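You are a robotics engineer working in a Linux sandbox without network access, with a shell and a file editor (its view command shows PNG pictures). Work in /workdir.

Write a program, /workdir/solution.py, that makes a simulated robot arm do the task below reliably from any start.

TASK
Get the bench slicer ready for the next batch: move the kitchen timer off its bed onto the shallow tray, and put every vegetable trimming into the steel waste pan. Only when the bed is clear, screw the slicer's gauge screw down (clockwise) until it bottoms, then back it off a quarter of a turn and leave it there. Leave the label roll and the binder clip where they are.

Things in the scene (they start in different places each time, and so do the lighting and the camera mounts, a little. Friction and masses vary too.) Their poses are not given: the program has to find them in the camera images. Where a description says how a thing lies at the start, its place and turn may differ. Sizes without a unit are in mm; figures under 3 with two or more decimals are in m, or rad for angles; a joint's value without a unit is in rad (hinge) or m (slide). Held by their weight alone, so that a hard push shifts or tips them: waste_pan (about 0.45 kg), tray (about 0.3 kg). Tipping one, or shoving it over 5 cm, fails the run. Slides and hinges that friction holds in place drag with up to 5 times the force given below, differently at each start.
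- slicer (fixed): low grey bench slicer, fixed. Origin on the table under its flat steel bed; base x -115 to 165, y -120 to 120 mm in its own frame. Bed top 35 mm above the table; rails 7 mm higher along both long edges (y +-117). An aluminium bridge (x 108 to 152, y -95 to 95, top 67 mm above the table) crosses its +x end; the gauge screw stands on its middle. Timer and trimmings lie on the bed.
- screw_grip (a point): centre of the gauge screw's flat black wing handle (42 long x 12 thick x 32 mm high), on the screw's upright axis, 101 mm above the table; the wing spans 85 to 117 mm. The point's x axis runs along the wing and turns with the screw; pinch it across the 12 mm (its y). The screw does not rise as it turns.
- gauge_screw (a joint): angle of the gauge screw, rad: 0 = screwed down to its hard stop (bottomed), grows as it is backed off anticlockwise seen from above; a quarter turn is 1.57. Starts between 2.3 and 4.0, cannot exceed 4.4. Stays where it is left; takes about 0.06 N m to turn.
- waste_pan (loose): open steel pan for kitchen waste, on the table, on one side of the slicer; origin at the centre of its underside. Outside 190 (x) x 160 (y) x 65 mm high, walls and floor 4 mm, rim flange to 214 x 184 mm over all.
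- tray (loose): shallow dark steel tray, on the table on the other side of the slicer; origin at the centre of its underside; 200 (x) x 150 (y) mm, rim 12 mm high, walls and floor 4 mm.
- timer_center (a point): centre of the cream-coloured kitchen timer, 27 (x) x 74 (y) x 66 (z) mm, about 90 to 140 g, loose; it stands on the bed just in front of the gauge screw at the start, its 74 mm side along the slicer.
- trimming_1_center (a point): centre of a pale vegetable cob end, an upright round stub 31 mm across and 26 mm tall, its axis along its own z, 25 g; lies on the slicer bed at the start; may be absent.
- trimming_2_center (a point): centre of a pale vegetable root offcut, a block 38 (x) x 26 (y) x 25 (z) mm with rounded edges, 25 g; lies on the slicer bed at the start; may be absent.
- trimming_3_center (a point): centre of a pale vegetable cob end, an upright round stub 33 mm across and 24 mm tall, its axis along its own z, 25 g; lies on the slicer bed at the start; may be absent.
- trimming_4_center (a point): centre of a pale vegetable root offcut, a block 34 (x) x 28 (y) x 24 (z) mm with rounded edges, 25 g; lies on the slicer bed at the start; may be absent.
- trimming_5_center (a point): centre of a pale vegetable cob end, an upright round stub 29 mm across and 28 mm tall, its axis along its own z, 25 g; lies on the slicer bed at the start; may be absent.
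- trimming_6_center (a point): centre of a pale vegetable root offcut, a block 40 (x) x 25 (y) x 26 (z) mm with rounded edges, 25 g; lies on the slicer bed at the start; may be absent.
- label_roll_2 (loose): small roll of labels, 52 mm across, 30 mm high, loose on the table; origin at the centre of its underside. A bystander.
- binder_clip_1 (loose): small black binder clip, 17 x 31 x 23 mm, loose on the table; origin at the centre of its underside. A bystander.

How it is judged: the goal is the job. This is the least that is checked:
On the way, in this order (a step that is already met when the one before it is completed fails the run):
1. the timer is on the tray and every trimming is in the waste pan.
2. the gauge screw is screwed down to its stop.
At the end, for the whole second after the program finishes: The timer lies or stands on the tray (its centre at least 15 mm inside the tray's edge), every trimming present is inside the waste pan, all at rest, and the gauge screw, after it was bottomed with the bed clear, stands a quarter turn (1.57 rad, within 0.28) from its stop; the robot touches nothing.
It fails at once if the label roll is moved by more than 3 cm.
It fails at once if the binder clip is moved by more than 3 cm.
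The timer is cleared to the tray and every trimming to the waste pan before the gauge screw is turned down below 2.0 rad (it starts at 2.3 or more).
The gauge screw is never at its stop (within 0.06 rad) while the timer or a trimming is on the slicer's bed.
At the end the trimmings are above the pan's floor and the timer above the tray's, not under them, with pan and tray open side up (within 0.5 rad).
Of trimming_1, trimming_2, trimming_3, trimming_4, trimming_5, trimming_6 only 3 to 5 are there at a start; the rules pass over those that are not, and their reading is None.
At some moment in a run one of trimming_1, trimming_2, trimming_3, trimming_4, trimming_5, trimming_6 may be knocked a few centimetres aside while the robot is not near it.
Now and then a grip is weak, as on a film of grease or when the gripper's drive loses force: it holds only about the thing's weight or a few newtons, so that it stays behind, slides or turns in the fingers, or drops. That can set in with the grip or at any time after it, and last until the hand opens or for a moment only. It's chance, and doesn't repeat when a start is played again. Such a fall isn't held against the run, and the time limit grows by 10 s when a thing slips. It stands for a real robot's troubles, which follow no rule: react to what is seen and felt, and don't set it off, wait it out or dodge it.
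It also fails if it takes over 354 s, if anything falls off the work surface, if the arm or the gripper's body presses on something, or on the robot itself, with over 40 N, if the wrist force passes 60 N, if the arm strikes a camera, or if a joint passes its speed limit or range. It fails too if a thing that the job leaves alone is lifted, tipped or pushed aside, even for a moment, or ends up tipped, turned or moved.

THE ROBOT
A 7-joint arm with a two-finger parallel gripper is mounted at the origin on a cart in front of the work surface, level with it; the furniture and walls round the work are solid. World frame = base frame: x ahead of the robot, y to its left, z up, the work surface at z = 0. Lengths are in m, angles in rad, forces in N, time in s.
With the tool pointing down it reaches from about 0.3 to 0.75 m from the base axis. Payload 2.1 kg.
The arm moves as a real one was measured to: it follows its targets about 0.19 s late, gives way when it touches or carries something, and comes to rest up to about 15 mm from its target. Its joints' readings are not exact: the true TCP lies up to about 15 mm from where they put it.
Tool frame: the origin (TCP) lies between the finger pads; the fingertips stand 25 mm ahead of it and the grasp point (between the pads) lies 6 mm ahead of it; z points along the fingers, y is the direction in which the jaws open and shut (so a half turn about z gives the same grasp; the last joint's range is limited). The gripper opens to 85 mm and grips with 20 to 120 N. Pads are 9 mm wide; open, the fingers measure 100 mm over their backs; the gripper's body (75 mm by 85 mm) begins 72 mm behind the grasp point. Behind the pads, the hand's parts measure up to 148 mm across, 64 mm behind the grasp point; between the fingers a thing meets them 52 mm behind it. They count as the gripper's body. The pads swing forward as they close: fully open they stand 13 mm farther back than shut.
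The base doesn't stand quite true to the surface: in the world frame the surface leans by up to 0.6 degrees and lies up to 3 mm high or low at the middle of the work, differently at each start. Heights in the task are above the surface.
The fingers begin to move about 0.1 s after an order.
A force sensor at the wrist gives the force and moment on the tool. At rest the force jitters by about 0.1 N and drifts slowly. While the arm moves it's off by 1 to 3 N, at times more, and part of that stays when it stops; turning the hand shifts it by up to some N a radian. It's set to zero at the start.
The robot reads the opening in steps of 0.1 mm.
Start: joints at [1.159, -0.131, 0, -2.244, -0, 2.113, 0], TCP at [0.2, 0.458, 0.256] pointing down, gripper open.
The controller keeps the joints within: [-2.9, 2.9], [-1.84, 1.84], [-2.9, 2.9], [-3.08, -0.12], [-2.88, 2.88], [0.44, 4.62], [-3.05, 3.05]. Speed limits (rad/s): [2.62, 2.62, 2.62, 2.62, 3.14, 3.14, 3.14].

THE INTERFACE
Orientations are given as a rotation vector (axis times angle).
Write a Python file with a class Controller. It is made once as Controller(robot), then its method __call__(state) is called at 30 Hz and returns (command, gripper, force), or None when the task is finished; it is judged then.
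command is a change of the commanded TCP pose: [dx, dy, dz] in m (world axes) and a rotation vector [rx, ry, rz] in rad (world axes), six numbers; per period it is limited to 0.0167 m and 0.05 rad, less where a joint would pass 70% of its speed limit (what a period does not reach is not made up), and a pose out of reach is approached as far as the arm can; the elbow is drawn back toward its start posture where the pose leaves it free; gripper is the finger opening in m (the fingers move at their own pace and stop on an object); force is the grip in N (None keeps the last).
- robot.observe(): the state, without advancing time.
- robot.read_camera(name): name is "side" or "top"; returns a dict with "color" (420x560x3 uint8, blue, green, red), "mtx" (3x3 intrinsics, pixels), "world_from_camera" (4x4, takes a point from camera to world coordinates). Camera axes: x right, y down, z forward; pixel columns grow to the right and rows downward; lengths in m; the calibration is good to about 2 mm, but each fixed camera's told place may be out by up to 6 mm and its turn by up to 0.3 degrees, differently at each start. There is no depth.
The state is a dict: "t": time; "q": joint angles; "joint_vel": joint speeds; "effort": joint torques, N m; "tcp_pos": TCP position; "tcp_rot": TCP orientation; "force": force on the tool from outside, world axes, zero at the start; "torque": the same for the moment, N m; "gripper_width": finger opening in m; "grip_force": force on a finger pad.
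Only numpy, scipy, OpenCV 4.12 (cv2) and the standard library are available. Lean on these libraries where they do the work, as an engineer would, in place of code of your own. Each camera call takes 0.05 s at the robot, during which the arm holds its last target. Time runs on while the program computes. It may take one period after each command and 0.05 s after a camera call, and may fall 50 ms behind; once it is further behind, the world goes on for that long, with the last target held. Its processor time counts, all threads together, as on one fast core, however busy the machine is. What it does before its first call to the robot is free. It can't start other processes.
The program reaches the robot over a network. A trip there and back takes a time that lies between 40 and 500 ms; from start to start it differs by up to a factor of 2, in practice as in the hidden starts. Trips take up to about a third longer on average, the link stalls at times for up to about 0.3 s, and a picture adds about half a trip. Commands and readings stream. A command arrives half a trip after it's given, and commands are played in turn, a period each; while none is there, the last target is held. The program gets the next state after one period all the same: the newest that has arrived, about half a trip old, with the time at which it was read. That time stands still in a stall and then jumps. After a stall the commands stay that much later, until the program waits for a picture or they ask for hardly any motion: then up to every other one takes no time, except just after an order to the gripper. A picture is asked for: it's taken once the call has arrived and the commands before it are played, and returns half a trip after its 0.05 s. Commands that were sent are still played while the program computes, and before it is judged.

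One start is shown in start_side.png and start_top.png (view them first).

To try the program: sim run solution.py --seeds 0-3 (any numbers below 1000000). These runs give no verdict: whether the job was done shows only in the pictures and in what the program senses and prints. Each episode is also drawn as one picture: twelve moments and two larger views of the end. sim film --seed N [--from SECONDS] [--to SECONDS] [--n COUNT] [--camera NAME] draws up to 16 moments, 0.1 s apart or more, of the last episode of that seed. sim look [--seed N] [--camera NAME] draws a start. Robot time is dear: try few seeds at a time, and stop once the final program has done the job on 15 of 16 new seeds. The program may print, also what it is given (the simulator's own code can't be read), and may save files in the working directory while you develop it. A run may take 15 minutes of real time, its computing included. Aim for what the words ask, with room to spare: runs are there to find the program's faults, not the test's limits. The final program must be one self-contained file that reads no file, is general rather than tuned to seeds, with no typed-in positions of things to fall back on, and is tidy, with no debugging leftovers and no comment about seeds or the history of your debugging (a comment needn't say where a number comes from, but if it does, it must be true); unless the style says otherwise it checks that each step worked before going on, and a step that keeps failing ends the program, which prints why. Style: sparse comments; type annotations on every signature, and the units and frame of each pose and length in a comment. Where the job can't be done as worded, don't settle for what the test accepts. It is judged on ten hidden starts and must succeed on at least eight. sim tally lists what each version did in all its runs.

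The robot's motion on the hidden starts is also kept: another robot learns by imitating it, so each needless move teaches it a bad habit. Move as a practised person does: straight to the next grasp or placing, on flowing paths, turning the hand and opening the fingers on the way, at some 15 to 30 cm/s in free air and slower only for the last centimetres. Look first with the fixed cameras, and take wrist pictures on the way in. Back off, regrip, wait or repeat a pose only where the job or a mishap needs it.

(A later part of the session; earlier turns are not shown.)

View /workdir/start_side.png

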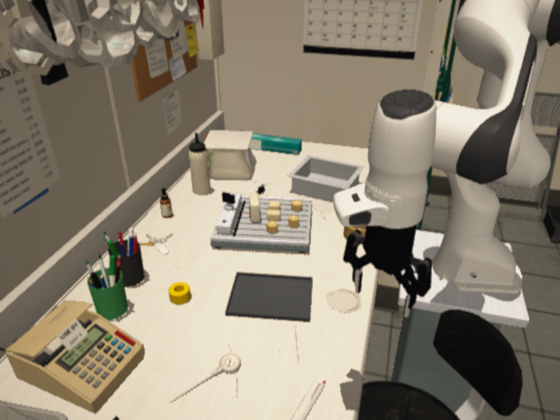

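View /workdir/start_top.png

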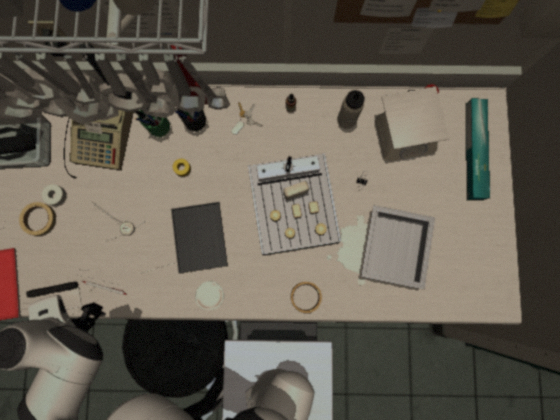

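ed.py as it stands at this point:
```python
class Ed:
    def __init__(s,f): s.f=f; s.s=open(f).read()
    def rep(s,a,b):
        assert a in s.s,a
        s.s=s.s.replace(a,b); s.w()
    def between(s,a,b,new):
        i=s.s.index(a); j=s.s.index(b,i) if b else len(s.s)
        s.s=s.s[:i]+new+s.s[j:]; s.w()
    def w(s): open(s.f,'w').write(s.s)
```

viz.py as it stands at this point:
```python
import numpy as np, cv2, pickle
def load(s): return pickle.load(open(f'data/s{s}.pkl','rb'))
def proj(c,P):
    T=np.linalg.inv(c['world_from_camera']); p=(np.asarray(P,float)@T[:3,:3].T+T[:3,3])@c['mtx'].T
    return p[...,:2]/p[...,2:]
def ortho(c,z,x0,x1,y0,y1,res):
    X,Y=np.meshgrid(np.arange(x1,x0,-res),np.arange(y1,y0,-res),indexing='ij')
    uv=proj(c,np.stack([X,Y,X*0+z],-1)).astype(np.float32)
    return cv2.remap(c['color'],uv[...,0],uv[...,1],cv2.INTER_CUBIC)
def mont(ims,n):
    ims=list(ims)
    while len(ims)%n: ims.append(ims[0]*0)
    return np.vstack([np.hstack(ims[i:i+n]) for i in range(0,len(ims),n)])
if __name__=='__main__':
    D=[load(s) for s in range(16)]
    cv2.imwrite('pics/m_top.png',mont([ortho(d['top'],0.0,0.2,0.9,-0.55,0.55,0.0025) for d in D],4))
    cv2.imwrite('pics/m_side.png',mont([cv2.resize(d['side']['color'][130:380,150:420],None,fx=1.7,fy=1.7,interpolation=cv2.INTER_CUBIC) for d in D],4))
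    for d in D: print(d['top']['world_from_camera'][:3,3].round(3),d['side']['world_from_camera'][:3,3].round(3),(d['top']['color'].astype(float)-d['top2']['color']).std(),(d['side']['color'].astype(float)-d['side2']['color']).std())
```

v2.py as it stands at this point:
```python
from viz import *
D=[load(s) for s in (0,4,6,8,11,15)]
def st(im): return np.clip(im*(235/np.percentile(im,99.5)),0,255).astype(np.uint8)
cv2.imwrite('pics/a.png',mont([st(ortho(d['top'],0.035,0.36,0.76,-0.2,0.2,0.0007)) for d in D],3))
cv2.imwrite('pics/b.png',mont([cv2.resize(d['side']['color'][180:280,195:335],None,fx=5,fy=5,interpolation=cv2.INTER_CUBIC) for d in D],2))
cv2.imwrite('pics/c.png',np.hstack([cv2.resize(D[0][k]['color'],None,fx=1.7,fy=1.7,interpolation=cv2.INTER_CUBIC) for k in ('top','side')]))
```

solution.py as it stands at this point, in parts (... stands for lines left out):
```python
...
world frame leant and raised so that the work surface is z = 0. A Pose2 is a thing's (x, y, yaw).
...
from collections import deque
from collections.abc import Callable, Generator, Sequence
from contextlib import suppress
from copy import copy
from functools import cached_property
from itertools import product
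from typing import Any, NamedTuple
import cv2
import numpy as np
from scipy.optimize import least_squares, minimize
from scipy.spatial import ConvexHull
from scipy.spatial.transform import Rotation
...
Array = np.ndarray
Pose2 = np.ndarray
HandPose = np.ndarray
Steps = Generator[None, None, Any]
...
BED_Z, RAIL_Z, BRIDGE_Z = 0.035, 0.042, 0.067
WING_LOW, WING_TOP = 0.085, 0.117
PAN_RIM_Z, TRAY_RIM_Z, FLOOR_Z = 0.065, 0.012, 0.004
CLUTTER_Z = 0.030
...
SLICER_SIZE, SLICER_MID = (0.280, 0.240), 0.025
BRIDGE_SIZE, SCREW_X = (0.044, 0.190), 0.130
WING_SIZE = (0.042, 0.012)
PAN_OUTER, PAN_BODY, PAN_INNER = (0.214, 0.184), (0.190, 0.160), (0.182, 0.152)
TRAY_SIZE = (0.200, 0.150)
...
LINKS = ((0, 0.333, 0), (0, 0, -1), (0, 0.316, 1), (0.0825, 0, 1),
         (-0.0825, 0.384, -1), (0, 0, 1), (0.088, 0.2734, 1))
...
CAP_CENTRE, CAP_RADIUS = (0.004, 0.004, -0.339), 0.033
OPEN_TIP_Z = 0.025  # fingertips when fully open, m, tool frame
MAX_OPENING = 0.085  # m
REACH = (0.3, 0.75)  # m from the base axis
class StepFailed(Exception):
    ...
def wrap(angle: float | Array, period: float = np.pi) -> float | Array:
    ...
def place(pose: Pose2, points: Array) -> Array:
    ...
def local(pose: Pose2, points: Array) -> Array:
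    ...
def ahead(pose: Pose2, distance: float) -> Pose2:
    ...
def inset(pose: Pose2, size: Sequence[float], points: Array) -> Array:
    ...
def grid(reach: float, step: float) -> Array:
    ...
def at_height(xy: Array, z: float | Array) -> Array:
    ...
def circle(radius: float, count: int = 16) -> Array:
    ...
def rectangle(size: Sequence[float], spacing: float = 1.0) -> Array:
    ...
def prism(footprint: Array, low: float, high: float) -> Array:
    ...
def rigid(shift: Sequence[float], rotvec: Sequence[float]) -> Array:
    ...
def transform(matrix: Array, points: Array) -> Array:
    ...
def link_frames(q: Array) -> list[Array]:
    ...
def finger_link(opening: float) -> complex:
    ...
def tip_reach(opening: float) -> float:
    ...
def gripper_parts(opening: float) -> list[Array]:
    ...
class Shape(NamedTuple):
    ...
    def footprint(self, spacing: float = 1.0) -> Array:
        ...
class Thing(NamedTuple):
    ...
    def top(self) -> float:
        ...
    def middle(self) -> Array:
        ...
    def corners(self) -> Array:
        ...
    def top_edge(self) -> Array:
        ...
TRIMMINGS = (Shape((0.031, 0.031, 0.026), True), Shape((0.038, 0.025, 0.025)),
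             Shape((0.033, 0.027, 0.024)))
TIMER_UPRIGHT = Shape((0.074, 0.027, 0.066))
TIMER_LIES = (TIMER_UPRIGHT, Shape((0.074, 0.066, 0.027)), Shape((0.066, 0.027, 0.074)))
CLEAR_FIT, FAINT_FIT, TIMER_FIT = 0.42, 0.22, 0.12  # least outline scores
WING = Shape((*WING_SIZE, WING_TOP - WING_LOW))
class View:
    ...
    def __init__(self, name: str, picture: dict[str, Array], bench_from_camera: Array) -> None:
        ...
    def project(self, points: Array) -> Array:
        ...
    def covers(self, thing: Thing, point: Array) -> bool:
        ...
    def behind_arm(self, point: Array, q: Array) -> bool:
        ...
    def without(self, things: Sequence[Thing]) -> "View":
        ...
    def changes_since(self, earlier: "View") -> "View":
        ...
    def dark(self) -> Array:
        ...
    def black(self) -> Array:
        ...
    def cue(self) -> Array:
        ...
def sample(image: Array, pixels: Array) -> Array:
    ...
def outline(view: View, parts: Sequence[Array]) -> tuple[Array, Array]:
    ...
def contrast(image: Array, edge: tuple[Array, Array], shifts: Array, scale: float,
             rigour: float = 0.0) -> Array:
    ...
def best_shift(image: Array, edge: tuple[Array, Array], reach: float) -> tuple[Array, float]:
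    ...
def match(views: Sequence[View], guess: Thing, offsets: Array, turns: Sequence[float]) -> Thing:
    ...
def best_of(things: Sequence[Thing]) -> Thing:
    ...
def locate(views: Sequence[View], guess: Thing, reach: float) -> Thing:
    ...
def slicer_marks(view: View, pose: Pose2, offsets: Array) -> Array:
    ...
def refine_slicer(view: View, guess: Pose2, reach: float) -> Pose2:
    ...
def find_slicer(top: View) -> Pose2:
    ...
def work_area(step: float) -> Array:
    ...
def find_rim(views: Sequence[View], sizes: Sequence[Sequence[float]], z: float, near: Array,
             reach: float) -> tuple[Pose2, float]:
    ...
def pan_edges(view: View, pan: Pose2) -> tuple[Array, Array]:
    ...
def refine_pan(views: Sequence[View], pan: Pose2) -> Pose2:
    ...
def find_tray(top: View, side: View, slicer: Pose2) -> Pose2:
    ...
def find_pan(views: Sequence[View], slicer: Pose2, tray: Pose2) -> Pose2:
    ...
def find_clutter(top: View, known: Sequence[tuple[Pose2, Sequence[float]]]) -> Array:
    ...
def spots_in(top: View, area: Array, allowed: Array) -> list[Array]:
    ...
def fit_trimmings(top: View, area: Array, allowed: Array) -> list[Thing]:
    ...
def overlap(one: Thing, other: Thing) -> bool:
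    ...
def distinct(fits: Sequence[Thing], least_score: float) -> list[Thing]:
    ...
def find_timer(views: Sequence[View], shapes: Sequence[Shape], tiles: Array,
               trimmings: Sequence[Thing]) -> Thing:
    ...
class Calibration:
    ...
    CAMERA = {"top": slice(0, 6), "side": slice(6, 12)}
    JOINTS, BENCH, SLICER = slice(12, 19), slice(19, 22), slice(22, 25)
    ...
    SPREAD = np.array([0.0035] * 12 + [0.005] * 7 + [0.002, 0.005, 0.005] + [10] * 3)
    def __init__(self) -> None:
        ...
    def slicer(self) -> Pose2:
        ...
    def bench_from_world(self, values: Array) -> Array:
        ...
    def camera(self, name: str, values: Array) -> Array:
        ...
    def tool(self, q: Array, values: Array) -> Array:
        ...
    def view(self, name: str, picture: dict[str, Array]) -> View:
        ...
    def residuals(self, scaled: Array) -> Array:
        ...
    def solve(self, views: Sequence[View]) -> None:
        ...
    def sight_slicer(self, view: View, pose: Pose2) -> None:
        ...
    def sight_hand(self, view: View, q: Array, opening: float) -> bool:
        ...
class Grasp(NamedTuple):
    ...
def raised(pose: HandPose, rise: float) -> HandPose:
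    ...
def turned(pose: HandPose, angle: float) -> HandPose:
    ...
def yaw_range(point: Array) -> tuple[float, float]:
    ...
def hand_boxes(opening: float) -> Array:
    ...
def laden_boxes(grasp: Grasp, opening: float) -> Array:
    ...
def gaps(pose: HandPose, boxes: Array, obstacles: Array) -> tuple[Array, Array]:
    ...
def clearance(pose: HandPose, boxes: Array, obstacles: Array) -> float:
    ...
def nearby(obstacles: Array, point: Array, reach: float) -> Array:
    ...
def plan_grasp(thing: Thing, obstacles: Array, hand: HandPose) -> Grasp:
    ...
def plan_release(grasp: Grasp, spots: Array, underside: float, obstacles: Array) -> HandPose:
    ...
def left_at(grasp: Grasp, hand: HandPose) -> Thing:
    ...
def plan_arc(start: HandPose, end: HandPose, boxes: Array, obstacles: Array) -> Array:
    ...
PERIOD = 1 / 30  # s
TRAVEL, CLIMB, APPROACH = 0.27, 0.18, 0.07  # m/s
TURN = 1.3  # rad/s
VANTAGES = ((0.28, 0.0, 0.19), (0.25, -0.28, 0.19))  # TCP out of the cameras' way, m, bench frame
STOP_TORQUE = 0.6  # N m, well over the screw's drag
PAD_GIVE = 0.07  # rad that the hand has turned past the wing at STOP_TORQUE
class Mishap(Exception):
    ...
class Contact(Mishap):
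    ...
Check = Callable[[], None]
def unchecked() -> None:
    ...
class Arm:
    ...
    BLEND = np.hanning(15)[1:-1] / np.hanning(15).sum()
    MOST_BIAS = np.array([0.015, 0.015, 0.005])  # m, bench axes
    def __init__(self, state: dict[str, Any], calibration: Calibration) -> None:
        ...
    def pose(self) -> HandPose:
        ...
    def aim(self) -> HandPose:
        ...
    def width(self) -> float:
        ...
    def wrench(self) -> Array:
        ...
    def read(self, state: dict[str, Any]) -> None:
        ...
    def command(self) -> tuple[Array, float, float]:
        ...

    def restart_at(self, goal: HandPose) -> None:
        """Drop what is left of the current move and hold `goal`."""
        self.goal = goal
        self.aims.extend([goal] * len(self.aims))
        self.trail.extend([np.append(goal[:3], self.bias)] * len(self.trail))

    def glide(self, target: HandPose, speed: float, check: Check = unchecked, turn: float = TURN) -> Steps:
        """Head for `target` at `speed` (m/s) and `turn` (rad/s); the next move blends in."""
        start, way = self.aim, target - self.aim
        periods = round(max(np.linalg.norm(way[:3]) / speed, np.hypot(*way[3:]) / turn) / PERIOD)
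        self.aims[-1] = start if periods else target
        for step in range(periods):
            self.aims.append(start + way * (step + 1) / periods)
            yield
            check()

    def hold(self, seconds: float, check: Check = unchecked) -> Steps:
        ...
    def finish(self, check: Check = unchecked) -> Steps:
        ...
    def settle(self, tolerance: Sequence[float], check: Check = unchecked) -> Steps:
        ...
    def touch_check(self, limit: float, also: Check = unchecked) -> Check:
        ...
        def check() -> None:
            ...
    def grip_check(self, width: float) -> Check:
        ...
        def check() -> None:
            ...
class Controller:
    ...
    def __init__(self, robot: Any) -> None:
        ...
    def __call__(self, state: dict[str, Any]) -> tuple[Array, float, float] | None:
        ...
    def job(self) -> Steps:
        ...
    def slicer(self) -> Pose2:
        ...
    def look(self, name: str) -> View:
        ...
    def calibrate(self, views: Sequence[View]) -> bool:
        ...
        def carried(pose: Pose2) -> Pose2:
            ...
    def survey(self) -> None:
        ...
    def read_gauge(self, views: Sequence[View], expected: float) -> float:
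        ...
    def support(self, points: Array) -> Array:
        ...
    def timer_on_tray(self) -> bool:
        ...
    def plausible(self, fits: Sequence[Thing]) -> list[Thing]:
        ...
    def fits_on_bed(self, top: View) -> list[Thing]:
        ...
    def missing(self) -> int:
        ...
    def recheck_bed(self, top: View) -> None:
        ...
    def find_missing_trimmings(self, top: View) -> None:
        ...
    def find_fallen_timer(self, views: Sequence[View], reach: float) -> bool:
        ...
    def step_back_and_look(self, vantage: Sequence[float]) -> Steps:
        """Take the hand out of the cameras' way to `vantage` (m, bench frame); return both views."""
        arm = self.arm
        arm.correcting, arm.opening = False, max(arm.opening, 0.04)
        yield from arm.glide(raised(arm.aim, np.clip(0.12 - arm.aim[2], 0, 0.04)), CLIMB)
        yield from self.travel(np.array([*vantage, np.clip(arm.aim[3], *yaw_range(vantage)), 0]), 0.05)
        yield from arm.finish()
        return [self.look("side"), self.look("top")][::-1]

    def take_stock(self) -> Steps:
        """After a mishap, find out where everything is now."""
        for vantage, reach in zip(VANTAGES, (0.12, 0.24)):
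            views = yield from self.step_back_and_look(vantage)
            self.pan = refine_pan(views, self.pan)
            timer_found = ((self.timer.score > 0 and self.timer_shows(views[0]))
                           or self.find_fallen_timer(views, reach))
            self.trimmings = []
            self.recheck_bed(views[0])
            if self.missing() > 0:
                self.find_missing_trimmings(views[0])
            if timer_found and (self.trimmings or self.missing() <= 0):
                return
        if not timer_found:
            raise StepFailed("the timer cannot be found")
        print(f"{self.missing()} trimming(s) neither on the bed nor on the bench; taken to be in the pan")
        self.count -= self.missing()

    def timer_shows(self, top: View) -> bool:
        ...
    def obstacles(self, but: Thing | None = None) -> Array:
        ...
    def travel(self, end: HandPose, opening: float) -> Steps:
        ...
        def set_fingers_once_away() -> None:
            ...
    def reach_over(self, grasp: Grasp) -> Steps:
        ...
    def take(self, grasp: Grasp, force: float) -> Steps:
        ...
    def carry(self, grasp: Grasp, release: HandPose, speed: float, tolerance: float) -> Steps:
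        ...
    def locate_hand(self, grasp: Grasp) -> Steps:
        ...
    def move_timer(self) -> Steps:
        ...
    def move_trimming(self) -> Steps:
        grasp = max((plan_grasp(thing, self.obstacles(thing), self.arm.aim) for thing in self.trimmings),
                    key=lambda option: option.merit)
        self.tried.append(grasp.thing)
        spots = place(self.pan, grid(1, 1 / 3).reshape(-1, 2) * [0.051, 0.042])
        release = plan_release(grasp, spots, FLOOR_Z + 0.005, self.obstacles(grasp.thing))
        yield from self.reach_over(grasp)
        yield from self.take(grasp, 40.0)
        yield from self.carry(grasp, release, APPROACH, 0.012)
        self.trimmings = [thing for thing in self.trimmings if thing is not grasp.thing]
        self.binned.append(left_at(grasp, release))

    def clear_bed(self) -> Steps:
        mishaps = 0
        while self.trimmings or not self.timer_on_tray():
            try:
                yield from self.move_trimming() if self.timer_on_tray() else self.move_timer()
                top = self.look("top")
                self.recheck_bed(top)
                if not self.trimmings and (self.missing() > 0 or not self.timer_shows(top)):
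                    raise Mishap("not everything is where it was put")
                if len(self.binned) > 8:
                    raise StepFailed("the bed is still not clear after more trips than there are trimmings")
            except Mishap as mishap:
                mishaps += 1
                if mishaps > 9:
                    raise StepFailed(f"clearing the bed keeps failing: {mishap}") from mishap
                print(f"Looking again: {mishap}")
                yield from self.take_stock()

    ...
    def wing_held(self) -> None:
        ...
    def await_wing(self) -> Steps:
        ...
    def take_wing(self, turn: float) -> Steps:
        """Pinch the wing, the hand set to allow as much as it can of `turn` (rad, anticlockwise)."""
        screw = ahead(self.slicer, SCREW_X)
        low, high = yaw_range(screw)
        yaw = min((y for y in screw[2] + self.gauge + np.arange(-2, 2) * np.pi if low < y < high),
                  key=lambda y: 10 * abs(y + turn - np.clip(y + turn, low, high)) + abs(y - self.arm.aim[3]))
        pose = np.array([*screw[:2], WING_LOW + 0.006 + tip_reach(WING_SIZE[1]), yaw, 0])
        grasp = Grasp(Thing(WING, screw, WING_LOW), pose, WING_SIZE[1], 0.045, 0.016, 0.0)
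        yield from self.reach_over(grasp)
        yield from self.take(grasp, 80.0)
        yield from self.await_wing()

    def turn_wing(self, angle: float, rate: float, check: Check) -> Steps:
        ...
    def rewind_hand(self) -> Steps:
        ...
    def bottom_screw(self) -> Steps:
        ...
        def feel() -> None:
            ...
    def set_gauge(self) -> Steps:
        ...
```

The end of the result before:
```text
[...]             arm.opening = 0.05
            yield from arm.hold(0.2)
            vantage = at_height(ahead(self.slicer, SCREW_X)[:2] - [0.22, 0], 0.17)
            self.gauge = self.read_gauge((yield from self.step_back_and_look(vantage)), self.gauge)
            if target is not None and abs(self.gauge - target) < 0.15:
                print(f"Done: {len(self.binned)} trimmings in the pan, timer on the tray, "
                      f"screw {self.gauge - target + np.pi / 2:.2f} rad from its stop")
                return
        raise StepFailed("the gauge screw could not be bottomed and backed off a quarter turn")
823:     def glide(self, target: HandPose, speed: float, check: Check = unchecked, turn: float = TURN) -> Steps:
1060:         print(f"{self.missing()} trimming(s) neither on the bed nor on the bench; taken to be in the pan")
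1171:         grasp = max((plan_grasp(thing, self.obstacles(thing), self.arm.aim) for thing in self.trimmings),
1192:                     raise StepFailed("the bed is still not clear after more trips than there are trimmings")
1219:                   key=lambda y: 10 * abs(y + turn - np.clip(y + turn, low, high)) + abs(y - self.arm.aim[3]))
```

```bash
cd /workdir; python3 - <<'E'
from ed import Ed
e=Ed('solution.py')
e.rep("check: Check = unchecked, turn: float = TURN) -> Steps:","check: Check = unchecked,\n              turn: float = TURN) -> Steps:")
e.rep("neither on the bed nor on the bench; taken","not on the bed or the bench; taken")
e.rep('''        grasp = max((plan_grasp(thing, self.obstacles(thing), self.arm.aim) for thing in self.trimmings),
                    key=lambda option: option.merit)''','''        options = [plan_grasp(t, self.obstacles(t), self.arm.aim) for t in self.trimmings]
        grasp = max(options, key=lambda option: option.merit)''')
e.rep("the bed is still not clear after more trips than there are trimmings","more trips to the pan than there can be trimmings")
e.between("        yaw = min((y for y","        pose = np.array([*screw",'''        yaws = screw[2] + self.gauge + np.arange(-2, 2) * np.pi
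        yaws = yaws[(low < yaws) & (yaws < high)]
        overrun = np.abs(yaws + turn - np.clip(yaws + turn, low, high))
        yaw = yaws[np.argmin(10 * overrun + np.abs(yaws - self.arm.aim[3]))]
''')
e.rep('''        return [self.look("side"), self.look("top")][::-1]''','''        side = self.look("side")
        return [self.look("top"), side]''')
E
grep -nE "DBG|seed|open\(" solution.py; wc -l solution.py
cat > ends.py <<'E'
import re,sys,cv2
from viz import mont
A=[]
for s,f in re.findall(r'seed (\d+) drawn, picture: (\S+)',open(sys.argv[1]).read()):
    im=cv2.imread(f)[675:];a=cv2.resize(im[130:330,110:520],None,fx=2.1,fy=2.1,interpolation=cv2.INTER_CUBIC);cv2.putText(a,s,(5,25),0,.8,(0,0,255),2);A.append(a)
cv2.imwrite('pics/a.png',mont(A,2))
E
sim run solution.py --seeds 100-103 > f1.log; sim run solution.py --seeds 104-107 >> f1.log; grep -vE "printed|drawn" f1.log; python3 ends.py f1.log
```

View /workdir/pics/a.png

```text
1295 solution.py
seed 100: ran (53.08 s, 1.04 s of it while the program computed)
  peaks (forces smoothed over 0.04 s; joint_speed as a share of its limit): {'wrist_N': 17.92, 'joint_speed': 0.51}
    Done: 5 trimmings in the pan, timer on the tray, screw 1.57 rad from its stop
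seed 101: ran (60.3 s, 1.01 s of it while the program computed)
  peaks (forces smoothed over 0.04 s; joint_speed as a share of its limit): {'wrist_N': 10.74, 'joint_speed': 0.43}
    Done: 5 trimmings in the pan, timer on the tray, screw 1.65 rad from its stop
seed 102: ran (57.99 s, 1.12 s of it while the program computed)
  peaks (forces smoothed over 0.04 s; joint_speed as a share of its limit): {'wrist_N': 9.87, 'joint_speed': 0.4}
    Done: 5 trimmings in the pan, timer on the tray, screw 1.61 rad from its stop
seed 103: ran (48.85 s, 0.76 s of it while the program computed)
  peaks (forces smoothed over 0.04 s; joint_speed as a share of its limit): {'wrist_N': 9.07, 'joint_speed': 0.4}
    Done: 3 trimmings in the pan, timer on the tray, screw 1.61 rad from its stop
4 run
seed 104: ran (52.43 s, 1.05 s of it while the program computed)
  peaks (forces smoothed over 0.04 s; joint_speed as a share of its limit): {'wrist_N': 9.77, 'joint_speed': 0.43}
    Done: 4 trimmings in the pan, timer on the tray, screw 1.61 rad from its stop
seed 105: ran (63.78 s, 1.01 s of it while the program computed)
  peaks (forces smoothed over 0.04 s; joint_speed as a share of its limit): {'wrist_N': 9.47, 'joint_speed': 0.5}
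    Done: 5 trimmings in the pan, timer on the tray, screw 1.62 rad from its stop
seed 106: ran (44.03 s, 0.9 s of it while the program computed)
  peaks (forces smoothed over 0.04 s; joint_speed as a share of its limit): {'wrist_N': 8.98, 'joint_speed': 0.43}
    Done: 3 trimmings in the pan, timer on the tray, screw 1.65 rad from its stop
seed 107: ran (46.58 s, 0.88 s of it while the program computed)
  peaks (forces smoothed over 0.04 s; joint_speed as a share of its limit): {'wrist_N': 7.39, 'joint_speed': 0.42}
    Done: 4 trimmings in the pan, timer on the tray, screw 1.55 rad from its stop
4 run
```

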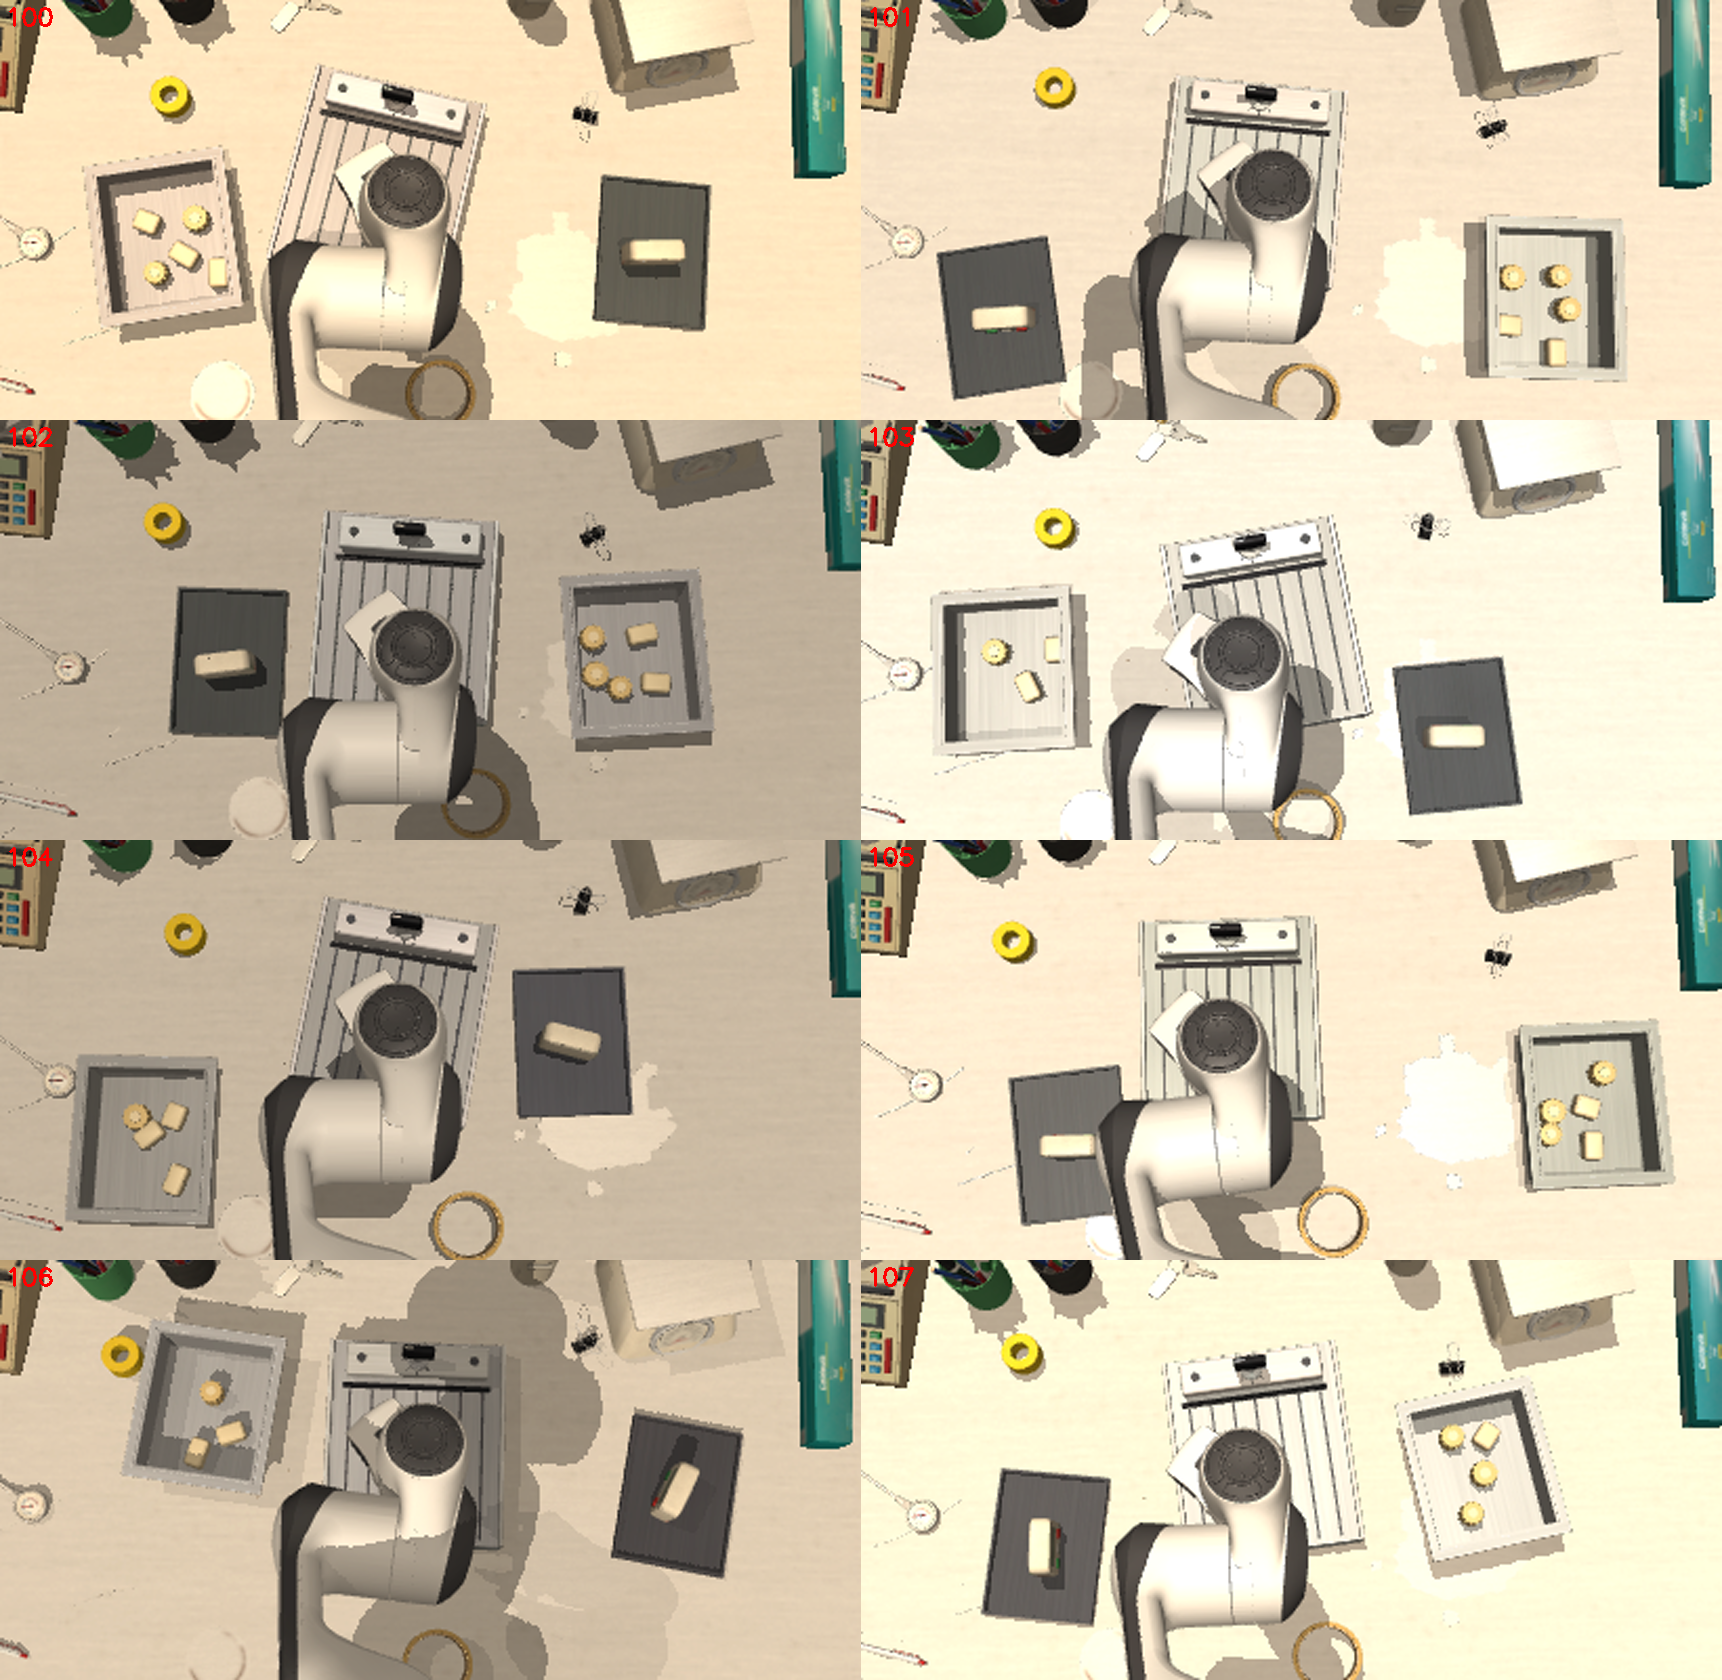

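```bash
cd /workdir; sim run solution.py --seeds 108-111 > f2.log; sim run solution.py --seeds 112-115 >> f2.log; grep -vE "printed|drawn" f2.log; python3 ends.py f2.log; python3 - <<'E'
import re,cv2
from viz import mont
A=[]
for s,f in re.findall(r'seed (\d+) drawn, picture: (\S+)',open('f1.log').read()+open('f2.log').read()):
    a=cv2.resize(cv2.imread(f)[675+170:675+305,790:990],None,fx=2.2,fy=2.2,interpolation=cv2.INTER_CUBIC);cv2.putText(a,s,(5,25),0,.8,(0,0,255),2);A.append(a)
cv2.imwrite('pics/b.png',mont(A,4))
E
sim tally
```

View /workdir/pics/a.png

View /workdir/pics/b.png

```text
seed 108: ran (47.12 s, 0.86 s of it while the program computed)
  peaks (forces smoothed over 0.04 s; joint_speed as a share of its limit): {'wrist_N': 12.3, 'joint_speed': 0.43}
    Done: 3 trimmings in the pan, timer on the tray, screw 1.62 rad from its stop
seed 109: ran (47.93 s, 0.84 s of it while the program computed)
  peaks (forces smoothed over 0.04 s; joint_speed as a share of its limit): {'wrist_N': 9.38, 'joint_speed': 0.41}
    Done: 3 trimmings in the pan, timer on the tray, screw 1.63 rad from its stop
seed 110: ran (48.49 s, 1.04 s of it while the program computed)
  peaks (forces smoothed over 0.04 s; joint_speed as a share of its limit): {'wrist_N': 10.54, 'joint_speed': 0.42}
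    Done: 4 trimmings in the pan, timer on the tray, screw 1.57 rad from its stop
seed 111: ran (41.34 s, 0.72 s of it while the program computed)
  peaks (forces smoothed over 0.04 s; joint_speed as a share of its limit): {'wrist_N': 6.25, 'joint_speed': 0.43}
    Done: 3 trimmings in the pan, timer on the tray, screw 1.55 rad from its stop
4 run
seed 112: ran (55.48 s, 1.14 s of it while the program computed)
  peaks (forces smoothed over 0.04 s; joint_speed as a share of its limit): {'wrist_N': 8.55, 'joint_speed': 0.4}
    Done: 5 trimmings in the pan, timer on the tray, screw 1.62 rad from its stop
seed 113: ran (54.04 s, 1.12 s of it while the program computed)
  peaks (forces smoothed over 0.04 s; joint_speed as a share of its limit): {'wrist_N': 12.09, 'joint_speed': 0.42}
    Done: 5 trimmings in the pan, timer on the tray, screw 1.63 rad from its stop
seed 114: ran (55.05 s, 0.86 s of it while the program computed)
  peaks (forces smoothed over 0.04 s; joint_speed as a share of its limit): {'wrist_N': 8.84, 'joint_speed': 0.42}
    Done: 4 trimmings in the pan, timer on the tray, screw 1.60 rad from its stop
seed 115: ran (44.95 s, 0.83 s of it while the program computed)
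  peaks (forces smoothed over 0.04 s; joint_speed as a share of its limit): {'wrist_N': 9.4, 'joint_speed': 0.42}
    Done: 3 trimmings in the pan, timer on the tray, screw 1.62 rad from its stop
4 run
version 1, grab.py: 16 runs, on seeds 0-15; peak wrist force 0 N, highest fall 0 mm, largest shift of a thing to be left alone 0 mm
version 2, e1.py: 1 runs, on seeds 0; peak wrist force 24 N, highest fall 0 mm, largest shift of a thing to be left alone 0 mm
version 3, dev.py: 1 runs, on seeds 0; peak wrist force 11 N, highest fall 0 mm, largest shift of a thing to be left alone 0 mm
version 4, dev.py: 4 runs, on seeds 1-4; peak wrist force 13 N, highest fall 4 mm, largest shift of a thing to be left alone 0 mm
version 5, dev.py: 4 runs, on seeds 5-8; peak wrist force 28 N, highest fall 90 mm, largest shift of a thing to be left alone 0 mm
version 6, dev.py: 4 runs, on seeds 7-10; peak wrist force 15 N, highest fall 70 mm, largest shift of a thing to be left alone 0 mm
version 7, dev.py: 3 runs, on seeds 11-13; peak wrist force 22 N, highest fall 4 mm, largest shift of a thing to be left alone 0 mm
version 8, dev.py: 4 runs, on seeds 20-23; peak wrist force 10 N, highest fall 2 mm, largest shift of a thing to be left alone 0 mm
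version 9, grab.py: 32 runs, on seeds 30-61; peak wrist force 0 N, highest fall 0 mm, largest shift of a thing to be left alone 0 mm
version 10, solution.py as it stands: 16 runs, on seeds 100-115; peak wrist force 18 N, highest fall 4 mm, largest shift of a thing to be left alone 0 mm
```

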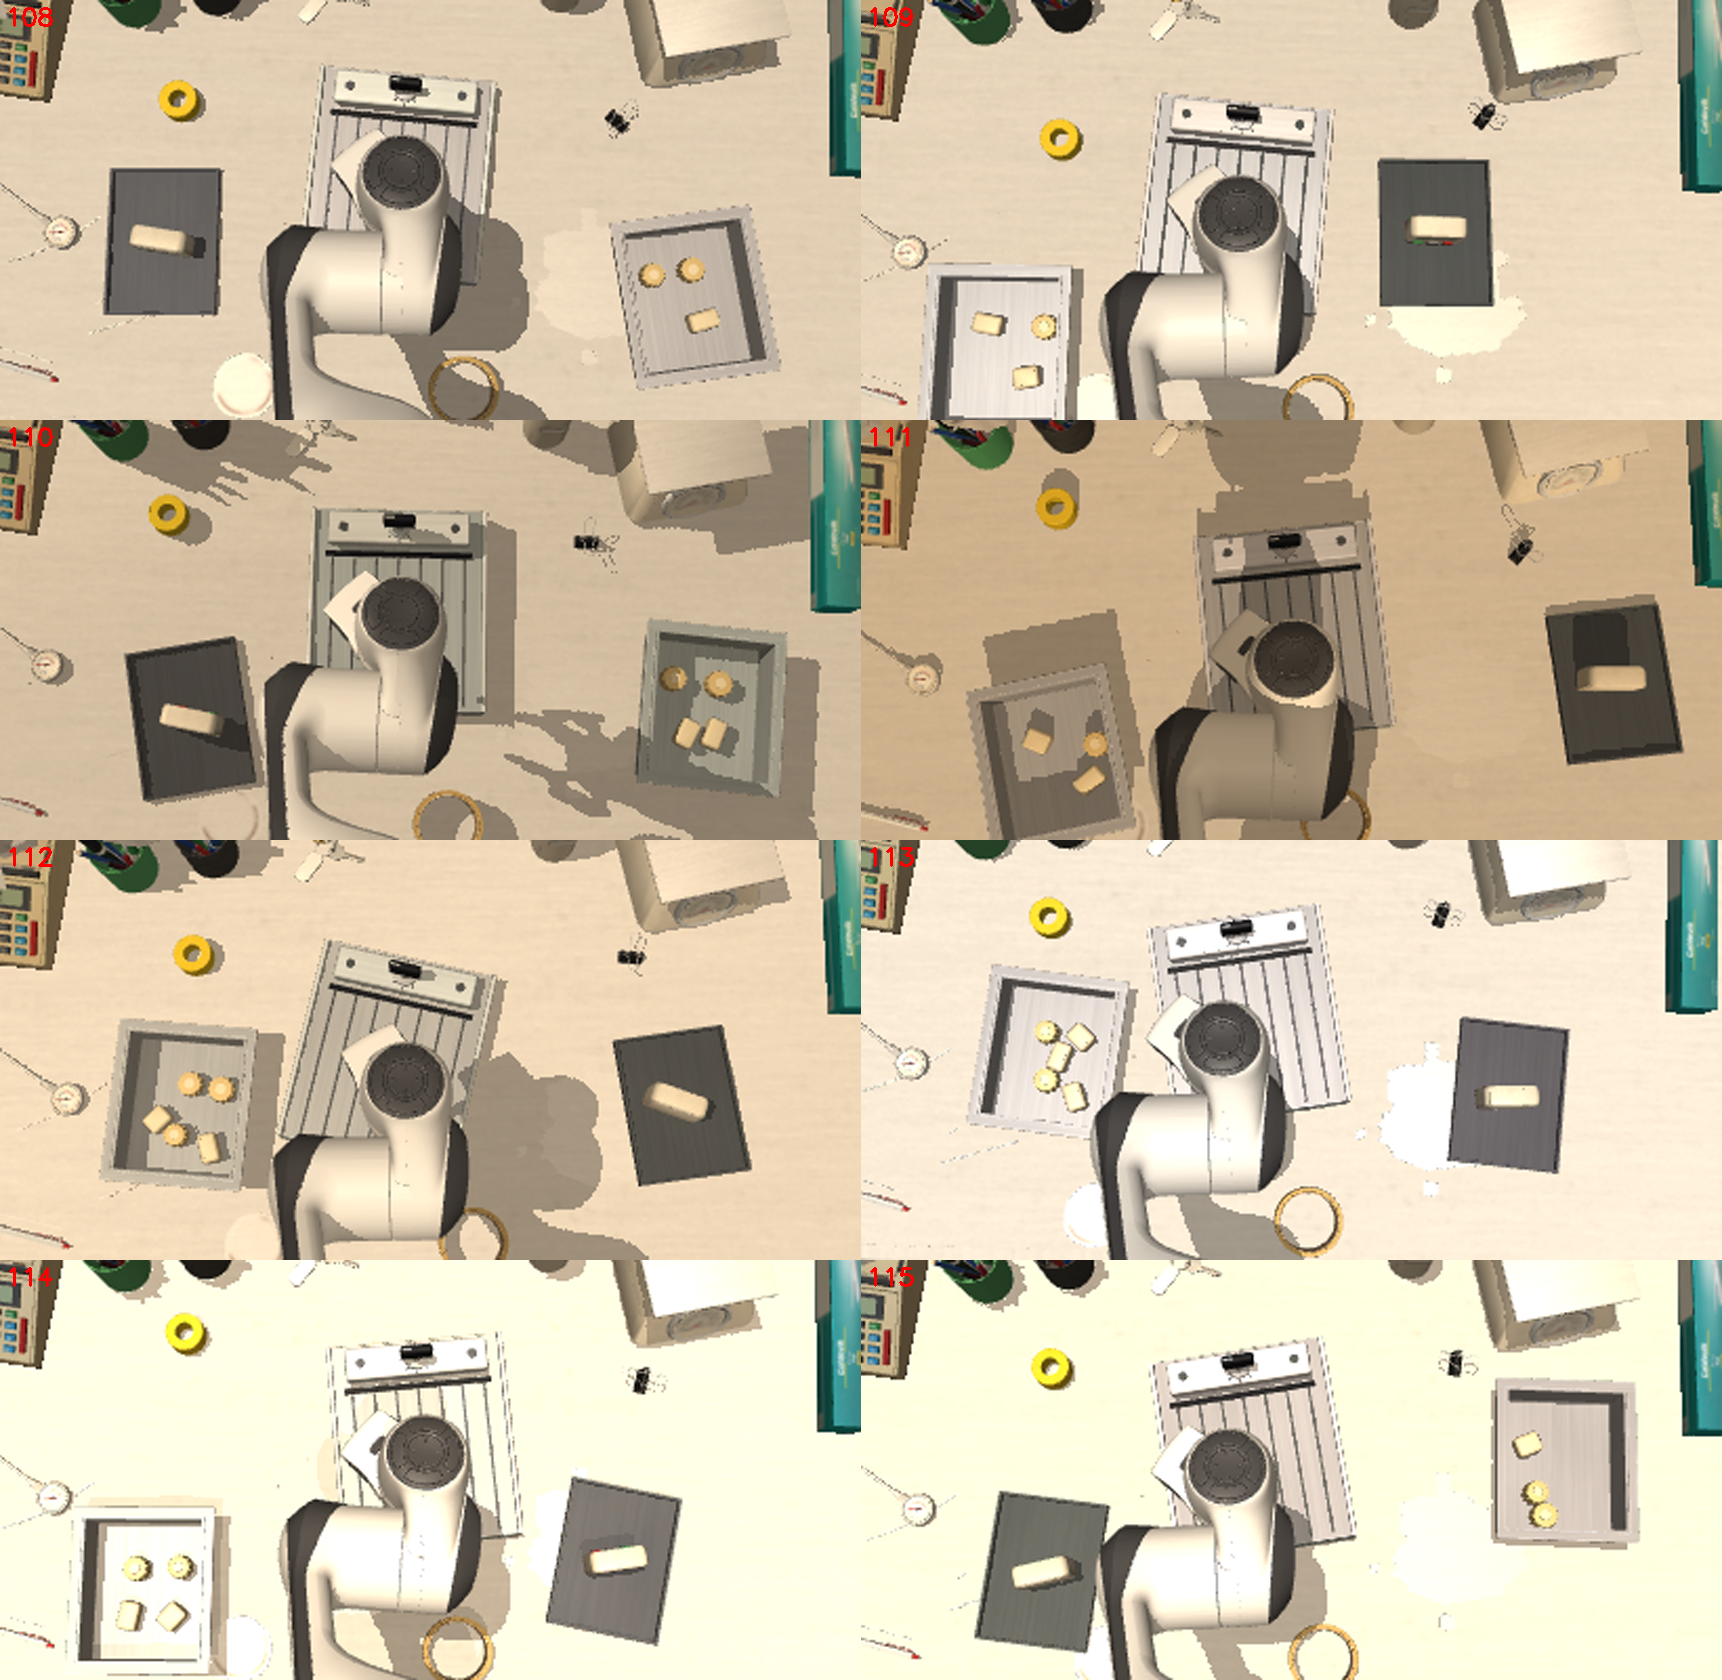

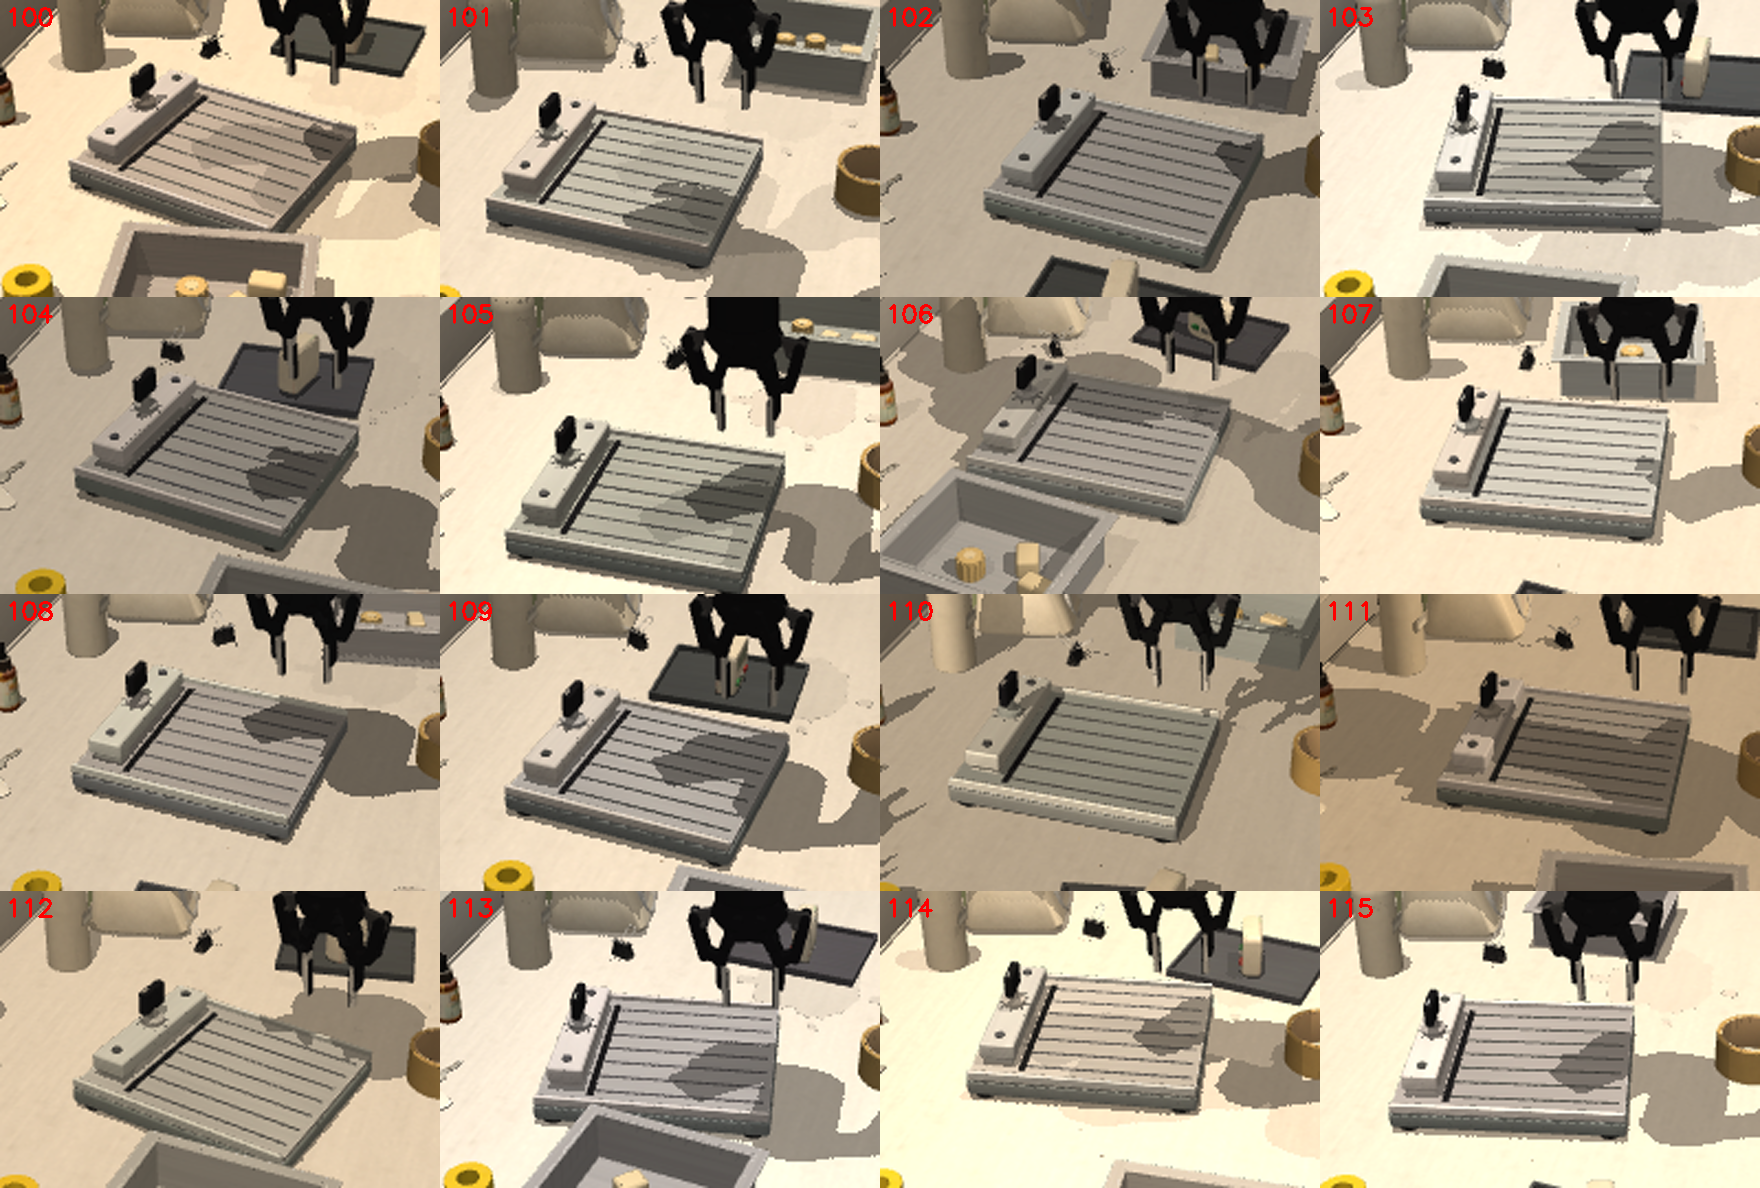

